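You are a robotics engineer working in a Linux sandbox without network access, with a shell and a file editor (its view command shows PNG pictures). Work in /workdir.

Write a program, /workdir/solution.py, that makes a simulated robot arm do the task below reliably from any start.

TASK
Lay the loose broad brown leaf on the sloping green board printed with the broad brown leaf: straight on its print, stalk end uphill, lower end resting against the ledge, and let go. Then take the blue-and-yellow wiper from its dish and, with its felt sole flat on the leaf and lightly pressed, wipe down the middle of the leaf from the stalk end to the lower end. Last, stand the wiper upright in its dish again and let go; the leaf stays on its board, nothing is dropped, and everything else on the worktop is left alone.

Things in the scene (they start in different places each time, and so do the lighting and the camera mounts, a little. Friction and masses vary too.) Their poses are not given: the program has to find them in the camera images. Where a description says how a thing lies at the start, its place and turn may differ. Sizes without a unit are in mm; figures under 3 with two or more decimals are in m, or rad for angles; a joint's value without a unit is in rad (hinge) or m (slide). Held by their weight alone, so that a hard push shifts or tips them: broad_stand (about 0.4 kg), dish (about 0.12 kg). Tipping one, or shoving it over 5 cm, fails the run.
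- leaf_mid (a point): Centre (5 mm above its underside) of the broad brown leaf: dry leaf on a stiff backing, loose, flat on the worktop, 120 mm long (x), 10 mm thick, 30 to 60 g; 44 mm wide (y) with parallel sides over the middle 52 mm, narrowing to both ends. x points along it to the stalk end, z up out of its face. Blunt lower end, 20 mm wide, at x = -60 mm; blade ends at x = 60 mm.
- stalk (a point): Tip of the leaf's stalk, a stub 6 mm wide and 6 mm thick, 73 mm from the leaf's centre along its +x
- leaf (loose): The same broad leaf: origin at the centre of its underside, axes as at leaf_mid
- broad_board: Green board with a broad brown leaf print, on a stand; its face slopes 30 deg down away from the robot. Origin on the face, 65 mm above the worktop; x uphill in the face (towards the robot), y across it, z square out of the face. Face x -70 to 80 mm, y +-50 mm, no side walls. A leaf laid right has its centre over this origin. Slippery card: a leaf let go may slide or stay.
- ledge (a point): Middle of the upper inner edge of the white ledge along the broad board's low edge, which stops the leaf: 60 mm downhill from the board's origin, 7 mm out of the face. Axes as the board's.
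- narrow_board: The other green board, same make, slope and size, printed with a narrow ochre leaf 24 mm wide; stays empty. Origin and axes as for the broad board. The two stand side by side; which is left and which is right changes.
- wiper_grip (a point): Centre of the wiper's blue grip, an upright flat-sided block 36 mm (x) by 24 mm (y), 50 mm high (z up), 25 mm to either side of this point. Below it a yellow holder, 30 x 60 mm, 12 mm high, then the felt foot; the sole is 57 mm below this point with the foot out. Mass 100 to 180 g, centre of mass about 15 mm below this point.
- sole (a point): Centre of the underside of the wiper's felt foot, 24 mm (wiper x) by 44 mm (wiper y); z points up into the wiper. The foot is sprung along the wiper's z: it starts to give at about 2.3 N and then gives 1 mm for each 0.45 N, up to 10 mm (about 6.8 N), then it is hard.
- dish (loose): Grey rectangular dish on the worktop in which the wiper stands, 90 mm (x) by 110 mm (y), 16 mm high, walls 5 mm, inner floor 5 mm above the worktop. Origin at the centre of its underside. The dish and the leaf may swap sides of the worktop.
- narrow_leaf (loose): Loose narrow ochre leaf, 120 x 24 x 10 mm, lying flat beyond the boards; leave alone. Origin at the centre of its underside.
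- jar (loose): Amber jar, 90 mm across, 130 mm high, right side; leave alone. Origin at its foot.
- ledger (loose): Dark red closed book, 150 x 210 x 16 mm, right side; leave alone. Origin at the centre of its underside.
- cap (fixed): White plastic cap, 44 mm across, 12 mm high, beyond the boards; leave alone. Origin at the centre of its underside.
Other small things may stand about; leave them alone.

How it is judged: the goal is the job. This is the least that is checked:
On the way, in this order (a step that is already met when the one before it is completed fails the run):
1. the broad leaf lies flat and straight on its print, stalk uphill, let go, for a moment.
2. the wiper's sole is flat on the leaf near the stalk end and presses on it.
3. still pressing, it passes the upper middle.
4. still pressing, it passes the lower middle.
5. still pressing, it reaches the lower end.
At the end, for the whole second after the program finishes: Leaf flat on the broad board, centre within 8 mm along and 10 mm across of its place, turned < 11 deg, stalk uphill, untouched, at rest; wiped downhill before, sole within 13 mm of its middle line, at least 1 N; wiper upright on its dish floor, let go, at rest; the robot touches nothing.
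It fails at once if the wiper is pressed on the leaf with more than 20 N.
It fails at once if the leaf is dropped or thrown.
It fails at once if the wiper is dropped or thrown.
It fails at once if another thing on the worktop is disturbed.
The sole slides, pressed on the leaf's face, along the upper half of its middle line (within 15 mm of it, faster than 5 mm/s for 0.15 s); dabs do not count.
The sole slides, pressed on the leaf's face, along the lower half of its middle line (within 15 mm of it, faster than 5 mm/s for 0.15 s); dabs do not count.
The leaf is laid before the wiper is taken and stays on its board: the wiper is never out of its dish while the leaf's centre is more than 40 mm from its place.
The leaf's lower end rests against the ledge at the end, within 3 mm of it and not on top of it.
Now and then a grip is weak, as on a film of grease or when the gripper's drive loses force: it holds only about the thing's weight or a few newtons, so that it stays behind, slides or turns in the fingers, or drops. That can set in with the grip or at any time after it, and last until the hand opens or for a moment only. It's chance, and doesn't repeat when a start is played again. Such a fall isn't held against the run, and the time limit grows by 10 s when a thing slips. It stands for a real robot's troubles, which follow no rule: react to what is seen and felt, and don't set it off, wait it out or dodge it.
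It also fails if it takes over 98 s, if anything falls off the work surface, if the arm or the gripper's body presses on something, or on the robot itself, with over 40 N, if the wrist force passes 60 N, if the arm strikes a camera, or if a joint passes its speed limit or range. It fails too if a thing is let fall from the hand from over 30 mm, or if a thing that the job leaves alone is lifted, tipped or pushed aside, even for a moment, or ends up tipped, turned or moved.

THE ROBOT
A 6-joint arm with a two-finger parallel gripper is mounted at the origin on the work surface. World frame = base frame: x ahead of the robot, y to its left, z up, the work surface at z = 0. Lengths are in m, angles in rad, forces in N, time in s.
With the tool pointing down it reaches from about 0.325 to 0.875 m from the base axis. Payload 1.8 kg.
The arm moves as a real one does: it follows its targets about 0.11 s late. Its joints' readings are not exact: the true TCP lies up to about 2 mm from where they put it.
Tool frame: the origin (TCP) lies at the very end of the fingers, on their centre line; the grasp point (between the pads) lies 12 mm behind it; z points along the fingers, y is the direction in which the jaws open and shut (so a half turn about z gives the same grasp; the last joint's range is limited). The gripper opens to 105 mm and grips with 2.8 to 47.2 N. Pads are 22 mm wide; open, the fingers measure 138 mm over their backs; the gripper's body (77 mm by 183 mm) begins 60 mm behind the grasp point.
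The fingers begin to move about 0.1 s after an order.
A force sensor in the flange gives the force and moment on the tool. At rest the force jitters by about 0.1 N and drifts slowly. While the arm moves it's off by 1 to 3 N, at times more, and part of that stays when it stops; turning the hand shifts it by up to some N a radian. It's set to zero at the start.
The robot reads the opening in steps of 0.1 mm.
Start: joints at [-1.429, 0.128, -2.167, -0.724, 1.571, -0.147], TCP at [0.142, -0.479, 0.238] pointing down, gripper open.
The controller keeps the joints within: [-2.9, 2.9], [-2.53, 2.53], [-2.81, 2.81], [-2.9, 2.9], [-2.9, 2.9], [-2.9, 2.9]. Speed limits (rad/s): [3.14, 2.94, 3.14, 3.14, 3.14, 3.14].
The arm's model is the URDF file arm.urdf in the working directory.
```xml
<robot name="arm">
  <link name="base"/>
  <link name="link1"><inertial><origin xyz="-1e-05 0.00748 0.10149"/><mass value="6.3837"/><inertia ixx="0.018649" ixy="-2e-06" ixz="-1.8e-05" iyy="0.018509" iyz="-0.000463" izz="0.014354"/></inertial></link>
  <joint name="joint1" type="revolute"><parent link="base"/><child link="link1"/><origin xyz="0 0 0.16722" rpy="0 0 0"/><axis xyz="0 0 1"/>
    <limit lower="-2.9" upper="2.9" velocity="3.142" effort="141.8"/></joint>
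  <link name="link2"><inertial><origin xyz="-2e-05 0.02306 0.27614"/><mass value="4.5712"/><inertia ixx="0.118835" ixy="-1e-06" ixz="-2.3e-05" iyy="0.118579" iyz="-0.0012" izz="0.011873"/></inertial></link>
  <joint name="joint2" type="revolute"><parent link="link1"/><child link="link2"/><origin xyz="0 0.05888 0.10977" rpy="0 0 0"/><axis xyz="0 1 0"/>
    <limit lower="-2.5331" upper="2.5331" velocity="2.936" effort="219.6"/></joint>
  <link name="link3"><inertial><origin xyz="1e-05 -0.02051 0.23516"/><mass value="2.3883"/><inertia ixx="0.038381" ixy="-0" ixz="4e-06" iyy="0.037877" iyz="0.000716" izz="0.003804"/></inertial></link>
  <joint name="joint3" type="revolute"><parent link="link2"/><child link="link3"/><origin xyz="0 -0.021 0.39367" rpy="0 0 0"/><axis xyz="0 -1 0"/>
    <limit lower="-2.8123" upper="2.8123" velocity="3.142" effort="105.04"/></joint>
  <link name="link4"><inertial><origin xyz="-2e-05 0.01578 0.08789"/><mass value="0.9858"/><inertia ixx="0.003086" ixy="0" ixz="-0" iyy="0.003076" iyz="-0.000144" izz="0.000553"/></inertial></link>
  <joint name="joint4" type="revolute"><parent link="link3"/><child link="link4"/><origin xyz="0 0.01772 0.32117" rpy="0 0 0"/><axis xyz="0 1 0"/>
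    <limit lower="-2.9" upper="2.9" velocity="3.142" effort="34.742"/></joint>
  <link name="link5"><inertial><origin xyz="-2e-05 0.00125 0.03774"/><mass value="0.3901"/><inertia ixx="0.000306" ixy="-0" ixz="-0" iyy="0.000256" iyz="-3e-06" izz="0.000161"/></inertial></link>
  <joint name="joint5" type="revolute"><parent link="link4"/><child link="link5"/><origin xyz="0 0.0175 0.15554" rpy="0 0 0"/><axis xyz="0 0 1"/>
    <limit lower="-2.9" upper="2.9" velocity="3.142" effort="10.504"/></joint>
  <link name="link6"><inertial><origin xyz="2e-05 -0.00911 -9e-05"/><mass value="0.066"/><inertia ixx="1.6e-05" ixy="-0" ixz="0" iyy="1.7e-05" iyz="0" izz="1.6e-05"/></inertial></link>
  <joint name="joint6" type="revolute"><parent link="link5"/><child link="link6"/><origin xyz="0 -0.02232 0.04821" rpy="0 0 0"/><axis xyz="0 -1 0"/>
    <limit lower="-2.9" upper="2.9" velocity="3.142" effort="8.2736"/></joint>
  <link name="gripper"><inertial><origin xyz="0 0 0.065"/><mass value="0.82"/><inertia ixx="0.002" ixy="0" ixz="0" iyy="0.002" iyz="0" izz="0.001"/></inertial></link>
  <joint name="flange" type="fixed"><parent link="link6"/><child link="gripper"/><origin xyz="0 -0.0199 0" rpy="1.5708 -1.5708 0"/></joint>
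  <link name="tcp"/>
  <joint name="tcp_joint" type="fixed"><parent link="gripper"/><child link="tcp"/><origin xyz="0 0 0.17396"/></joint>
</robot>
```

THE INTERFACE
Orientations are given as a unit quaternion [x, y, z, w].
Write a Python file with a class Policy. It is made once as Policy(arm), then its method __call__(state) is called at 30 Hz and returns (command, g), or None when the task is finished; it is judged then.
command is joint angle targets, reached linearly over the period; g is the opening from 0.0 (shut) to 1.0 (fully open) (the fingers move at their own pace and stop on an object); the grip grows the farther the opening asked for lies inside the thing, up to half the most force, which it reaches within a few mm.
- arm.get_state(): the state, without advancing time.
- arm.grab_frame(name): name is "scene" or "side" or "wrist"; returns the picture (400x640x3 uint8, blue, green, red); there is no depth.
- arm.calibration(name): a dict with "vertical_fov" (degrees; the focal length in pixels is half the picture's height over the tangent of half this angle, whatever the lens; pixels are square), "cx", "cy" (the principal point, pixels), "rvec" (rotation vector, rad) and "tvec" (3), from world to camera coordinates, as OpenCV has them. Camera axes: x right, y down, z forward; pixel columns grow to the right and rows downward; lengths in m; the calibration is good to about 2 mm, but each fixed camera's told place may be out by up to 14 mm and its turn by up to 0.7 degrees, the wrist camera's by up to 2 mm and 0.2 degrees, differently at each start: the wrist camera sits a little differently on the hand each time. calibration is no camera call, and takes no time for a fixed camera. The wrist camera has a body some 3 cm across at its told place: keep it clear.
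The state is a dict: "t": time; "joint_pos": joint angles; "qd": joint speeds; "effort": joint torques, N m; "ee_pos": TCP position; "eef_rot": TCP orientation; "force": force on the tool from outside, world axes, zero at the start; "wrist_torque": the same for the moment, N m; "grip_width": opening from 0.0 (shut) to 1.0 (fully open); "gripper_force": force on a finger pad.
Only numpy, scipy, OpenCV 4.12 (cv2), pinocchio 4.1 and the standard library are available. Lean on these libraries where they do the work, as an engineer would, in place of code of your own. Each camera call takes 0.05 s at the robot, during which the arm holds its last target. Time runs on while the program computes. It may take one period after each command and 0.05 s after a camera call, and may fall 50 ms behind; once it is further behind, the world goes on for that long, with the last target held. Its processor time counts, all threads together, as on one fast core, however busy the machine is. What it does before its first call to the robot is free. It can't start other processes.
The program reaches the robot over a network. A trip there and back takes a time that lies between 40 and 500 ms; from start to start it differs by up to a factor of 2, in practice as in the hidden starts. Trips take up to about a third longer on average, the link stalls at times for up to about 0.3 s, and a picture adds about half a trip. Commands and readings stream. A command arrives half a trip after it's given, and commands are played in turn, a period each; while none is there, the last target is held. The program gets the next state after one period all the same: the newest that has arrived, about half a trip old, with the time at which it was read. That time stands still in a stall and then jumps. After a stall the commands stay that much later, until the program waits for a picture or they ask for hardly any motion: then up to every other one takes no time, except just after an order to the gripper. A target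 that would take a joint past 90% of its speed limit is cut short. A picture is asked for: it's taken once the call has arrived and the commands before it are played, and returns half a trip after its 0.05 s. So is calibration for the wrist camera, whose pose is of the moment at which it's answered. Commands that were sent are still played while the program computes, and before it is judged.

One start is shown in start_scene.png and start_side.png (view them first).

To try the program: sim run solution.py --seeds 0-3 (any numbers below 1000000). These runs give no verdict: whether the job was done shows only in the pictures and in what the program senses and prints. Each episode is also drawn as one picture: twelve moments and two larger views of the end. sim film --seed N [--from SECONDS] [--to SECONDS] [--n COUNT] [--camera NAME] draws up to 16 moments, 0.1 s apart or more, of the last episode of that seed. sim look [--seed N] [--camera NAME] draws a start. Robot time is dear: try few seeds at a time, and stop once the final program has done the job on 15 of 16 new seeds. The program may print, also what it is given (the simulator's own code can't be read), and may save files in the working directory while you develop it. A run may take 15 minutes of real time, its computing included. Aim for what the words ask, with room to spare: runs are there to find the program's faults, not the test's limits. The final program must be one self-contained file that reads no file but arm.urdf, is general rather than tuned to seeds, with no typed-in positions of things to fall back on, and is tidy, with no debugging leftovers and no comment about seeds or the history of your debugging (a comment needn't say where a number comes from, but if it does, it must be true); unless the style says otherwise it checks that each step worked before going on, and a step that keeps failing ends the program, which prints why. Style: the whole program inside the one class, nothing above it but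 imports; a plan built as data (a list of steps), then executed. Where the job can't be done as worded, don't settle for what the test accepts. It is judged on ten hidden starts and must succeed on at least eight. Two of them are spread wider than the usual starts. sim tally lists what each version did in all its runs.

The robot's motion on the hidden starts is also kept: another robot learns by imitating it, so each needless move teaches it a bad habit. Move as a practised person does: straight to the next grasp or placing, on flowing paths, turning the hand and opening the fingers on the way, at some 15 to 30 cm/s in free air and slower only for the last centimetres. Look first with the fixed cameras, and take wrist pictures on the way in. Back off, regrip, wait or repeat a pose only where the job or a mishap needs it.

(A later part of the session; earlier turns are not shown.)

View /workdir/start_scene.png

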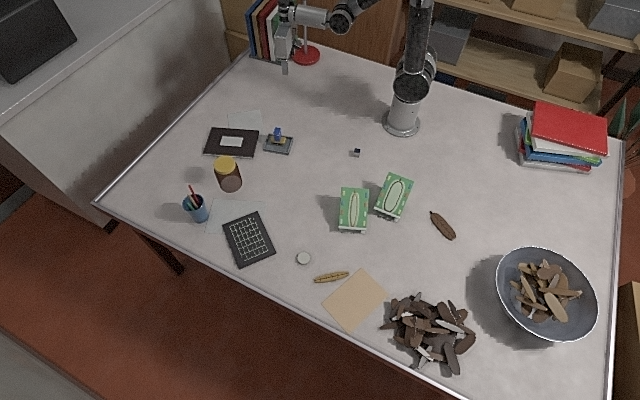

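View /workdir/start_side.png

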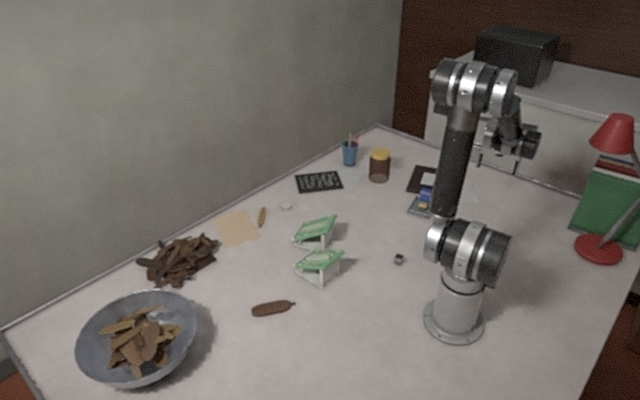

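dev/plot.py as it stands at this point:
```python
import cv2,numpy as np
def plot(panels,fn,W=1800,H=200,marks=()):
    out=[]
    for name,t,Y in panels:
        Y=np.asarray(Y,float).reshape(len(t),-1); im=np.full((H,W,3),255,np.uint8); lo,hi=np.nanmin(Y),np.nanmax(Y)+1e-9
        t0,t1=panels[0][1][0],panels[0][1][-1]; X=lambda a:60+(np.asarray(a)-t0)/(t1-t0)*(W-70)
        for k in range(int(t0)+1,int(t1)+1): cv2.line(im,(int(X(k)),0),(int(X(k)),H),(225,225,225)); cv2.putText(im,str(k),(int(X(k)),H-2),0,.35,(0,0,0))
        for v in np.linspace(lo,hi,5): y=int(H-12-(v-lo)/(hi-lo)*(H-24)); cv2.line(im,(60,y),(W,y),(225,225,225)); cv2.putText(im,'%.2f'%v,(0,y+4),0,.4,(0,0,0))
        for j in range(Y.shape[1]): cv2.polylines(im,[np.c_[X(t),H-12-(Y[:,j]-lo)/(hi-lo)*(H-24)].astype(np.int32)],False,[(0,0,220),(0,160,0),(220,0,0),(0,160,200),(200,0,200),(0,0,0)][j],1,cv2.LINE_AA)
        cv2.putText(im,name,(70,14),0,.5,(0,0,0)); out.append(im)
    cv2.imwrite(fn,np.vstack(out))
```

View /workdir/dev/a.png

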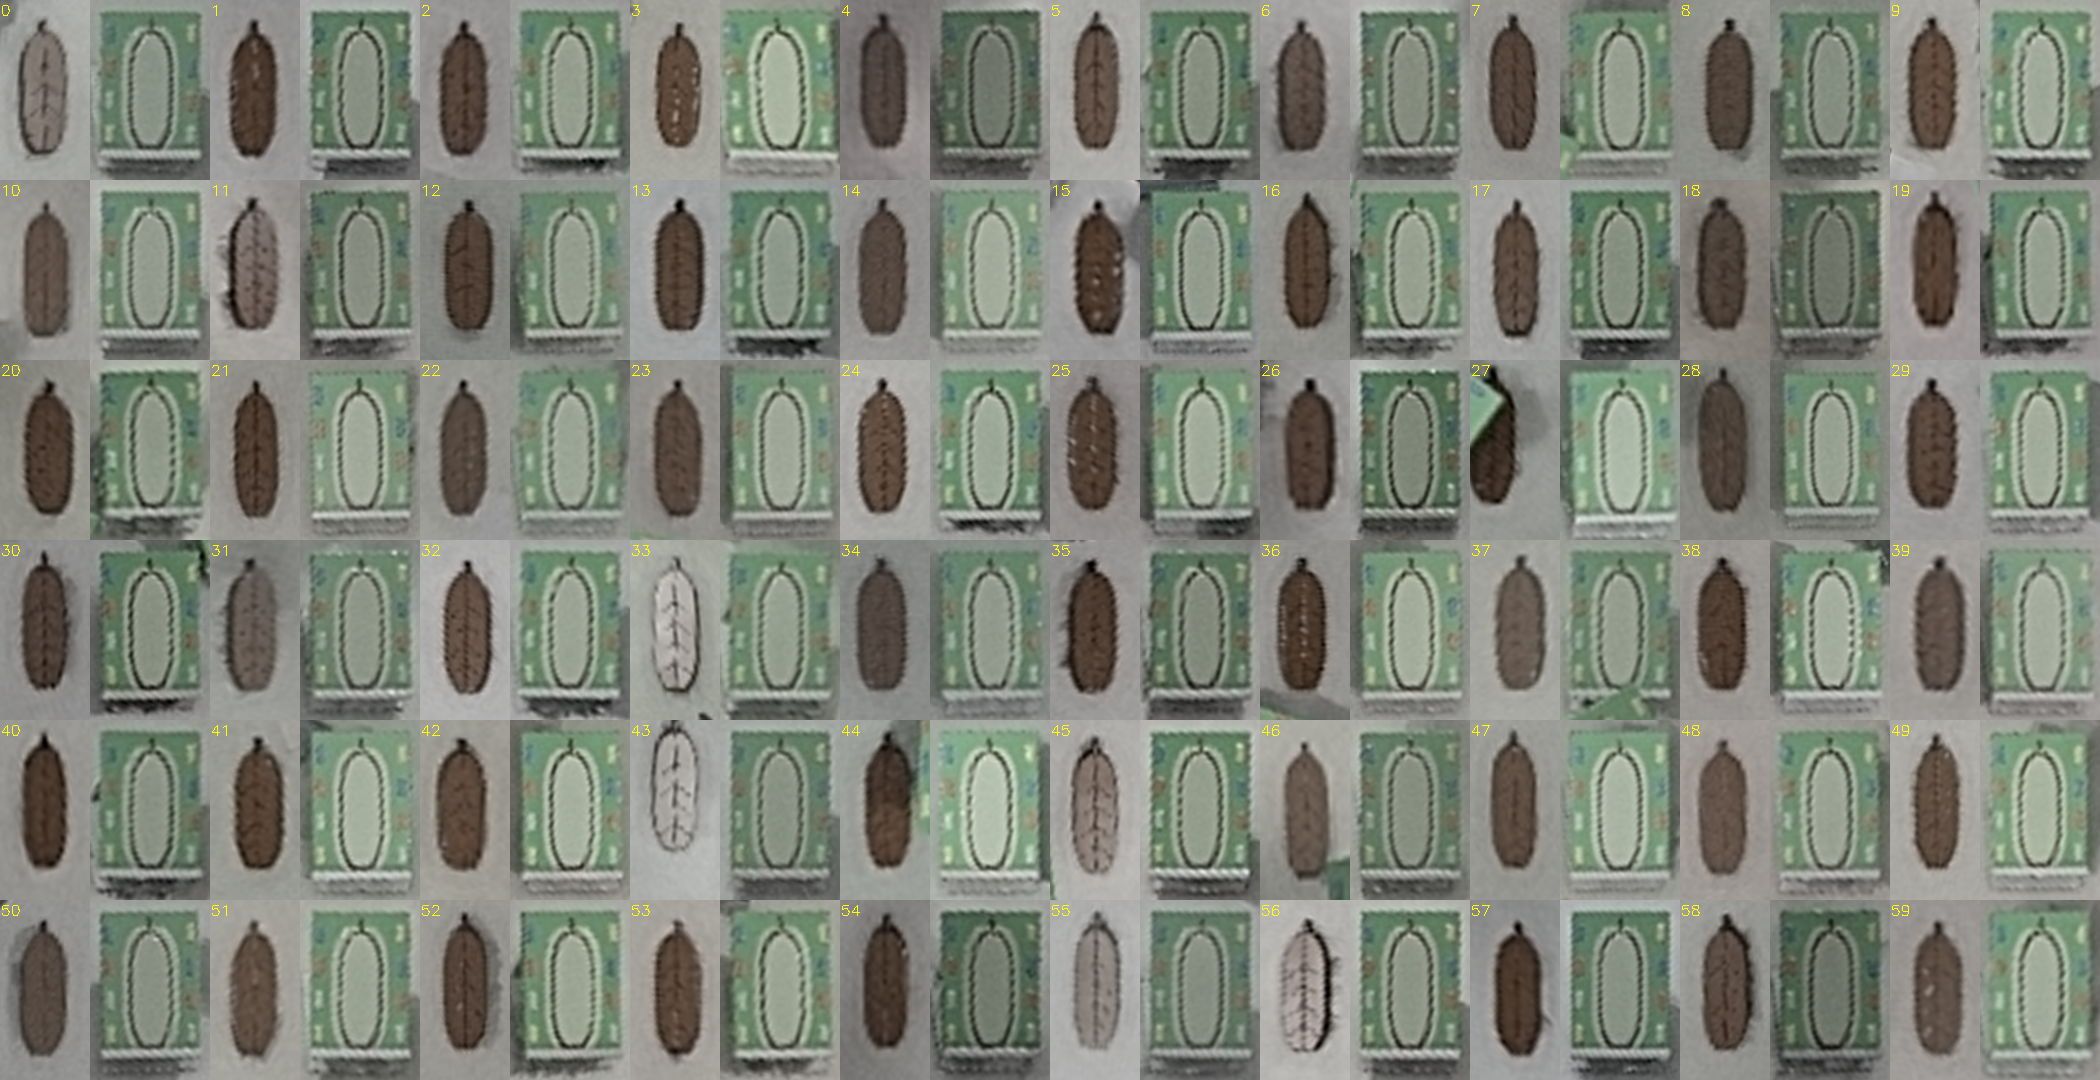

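```bash
cd /workdir; mkdir -p logs; cat > dev/wrap_tail.py <<'E'

import pickle as _pk, time as _tm
_Base = Policy
def _fmt(p):
    return np.r_[p.translation*1e3, np.degrees(pin.rpy.matrixToRpy(p.rotation))].round(1).tolist()
class Policy(_Base):
    def __init__(s, arm):
        s.L=[]; s.pics=[]; s.marks=[]
        super().__init__(arm)
        for n,(a,r) in list(s.steps.items()): s.steps[n]=(s._named(n,a),r)
    def _named(s,n,a):
        def g():
            s.cur=n; s.t0=s.state['t']; s.marks.append((n,s.state['t'])); print('%.1f -- %s'%(s.state['t'],n)); yield from a()
        return g
    def _view(s,image,cal,pose):
        s.pics.append((s.cur,s.state['t'],image,cal,pose.homogeneous,s._tcp().homogeneous,s._width()))
        if len(s.pics)==1: s.id=int(image.sum())%100000; print('id',s.id)
        return super()._view(image,cal,pose)
    def _measure_grip(s,view):
        b=s.held.pose; sc=s._score(view,s.held.name,s._tcp()*b)
        try: super()._measure_grip(view)
        finally: print('   grip',_fmt(b.inverse()*s.held.pose),'%.2f->%.2f'%(sc,s._score(view,s.held.name,s._tcp()*s.held.pose)))
    def _refind(s,view,name,rough):
        r=super()._refind(view,name,rough); print('   refind',name,round(r[0],2),_fmt(r[1]),(1e3*(r[1].translation-rough.translation)).round()); return r
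    def _best_pose(s,options,*a,**k):
        r=super()._best_pose(options,*a,**k); ob=np.vstack([s._outline(n) for n in s.things if n not in ('leaf',k.get('ignore'))]); o=min(options,key=lambda o:o[0])[1]
        print('   best',_fmt(o.inverse()*r),'clear %.0f -> %.0f'%(1e3*s._clearance(o,ob),1e3*s._clearance(r,ob))); return r
    def _feel(s,pose,push,*a,**k):
        r=yield from super()._feel(pose,push,*a,**k)
        print('   %.2f feel: short of the end by'%s.state['t'],None if r is None else round(1e3*(r.pose.translation-pose.translation)@push,1)); return r
    def _lies_right(s,leaf,*a):
        print('   leaf on board',_fmt(s.things['broad'].inverse()*leaf)); return super()._lies_right(leaf,*a)
    def _stands_in_dish(s,w):
        print('   wiper vs home',_fmt(s.wiper_home.inverse()*w)); return super()._stands_in_dish(w)
    def __call__(s,st):
        try: r=super().__call__(st)
        except Exception:
            import traceback; print(traceback.format_exc()); r=None
        if r is not None and INJECT: r=INJECT(s,r)
        if r is None: _pk.dump((s.L,s.pics,s.marks,{k:v.homogeneous for k,v in s.things.items()}),open('/workdir/logs/%d.pkl'%s.id,'wb'))
        else: s.L.append((st,r[0].copy(),r[1],s._forward(r[0]).homogeneous))
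        return r
INJECT=None
E
cat > dev/go.sh <<'E'
#!/bin/bash
cd /workdir; cat solution.py dev/wrap_tail.py $2 > dev/logged.py; sim run dev/logged.py --seeds $1
E
cat > dev/show.py <<'E'
import sys,pickle;sys.path.insert(0,'dev')
from plot import *
L,pics,marks,things=pickle.load(open('logs/%s.pkl'%sys.argv[1],'rb'))
a,b=(float(sys.argv[2]),float(sys.argv[3])) if len(sys.argv)>2 else (0,1e3)
L=[l for l in L if a<=l[0]['t']<=b]
t=np.array([l[0]['t'] for l in L]);F=np.array([l[0]['force'] for l in L]);p=np.array([l[0]['ee_pos'] for l in L]);pc=np.array([l[3][:3,3] for l in L])
Ft=np.array([l[3][:3,:3].T@l[0]['force'] for l in L])
v=np.linalg.norm(np.diff(pc,axis=0),axis=1)*30
plot([('z',t,np.c_[pc[:,2],p[:,2]]*1e3),('speed',t[1:],v),('F tool',t,Ft-np.median(Ft,0)),('width',t,[(l[2]*105,l[0]['grip_width']*105) for l in L]),('grip F',t,[l[0]['gripper_force'] for l in L]),('q',t,[l[1] for l in L])],'dev/a.png',H=210)
ims=[]
for n,tt,im,*_ in pics[2:]:
    im=im.copy();cv2.putText(im,'%s %.1f'%(n,tt),(5,20),0,.6,(0,255,255),2);ims.append(im)
while len(ims)%3: ims.append(ims[0]*0)
cv2.imwrite('dev/b.png',np.vstack([np.hstack(ims[i:i+3]) for i in range(0,len(ims),3)]))
E
chmod +x dev/go.sh; dev/go.sh 1
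```

```text
seed 1: ran (27.78 s, 0.39 s of it while the program computed)
  peaks (forces smoothed over 0.04 s; joint_speed as a share of its limit): {'wrist_N': 5.92, 'joint_speed': 0.66}
  printed:
    0.0 -- survey
    id 67126
    0.1 -- take leaf
       refind leaf 0.97 [466.6, -242.3, 0.0, 0.0, -0.0, 177.7] [-11.  -5.   0.]
       refind leaf 0.96 [477.3, -237.5, 0.0, 0.0, -0.0, 177.7] [11.  5.  0.]
       best [0.0, 0.0, -0.0, 0.0, 0.0, 0.0] clear 61 -> 61
    4.6 -- lay leaf
       grip [-0.2, -0.0, -16.1, 0.0, 22.1, 0.0] 0.75->0.81
       7.89 feel: short of the end by 10.8
       8.73 feel: short of the end by 4.9
       leaf on board [3.8, -1.6, 0.0, 0.0, 0.0, -2.0]
    9.2 -- take wiper
       refind wiper 0.95 [460.7, 388.6, 5.0, 0.0, -0.0, 152.6] [-0.  8.  0.]
       best [0.0, 0.0, 0.0, 0.0, 0.0, 0.0] clear 44 -> 44
    13.5 -- wipe
       grip [-0.2, 0.7, -8.8, -0.0, 6.9, 0.0] 0.85->0.89
       17.64 feel: short of the end by 1.4
       grip [-1.0, -0.6, 3.3, -0.0, -1.0, 0.0] 0.90->0.92
    20.8 -- stand wiper
       best [0.0, 0.0, 0.0, 0.0, 0.0, -0.0] clear 50 -> 50
       24.68 feel: short of the end by 5.0
       grip [2.3, 0.2, -0.5, -0.0, -3.2, 0.0] 0.95->0.96
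       wiper vs home [2.2, -1.3, 0.0, 0.0, 0.0, -0.1]
    25.3 -- withdraw
    26.1 s: done.
seed 1 drawn, picture: /workdir/pics/film_5_1.png
1 run
```

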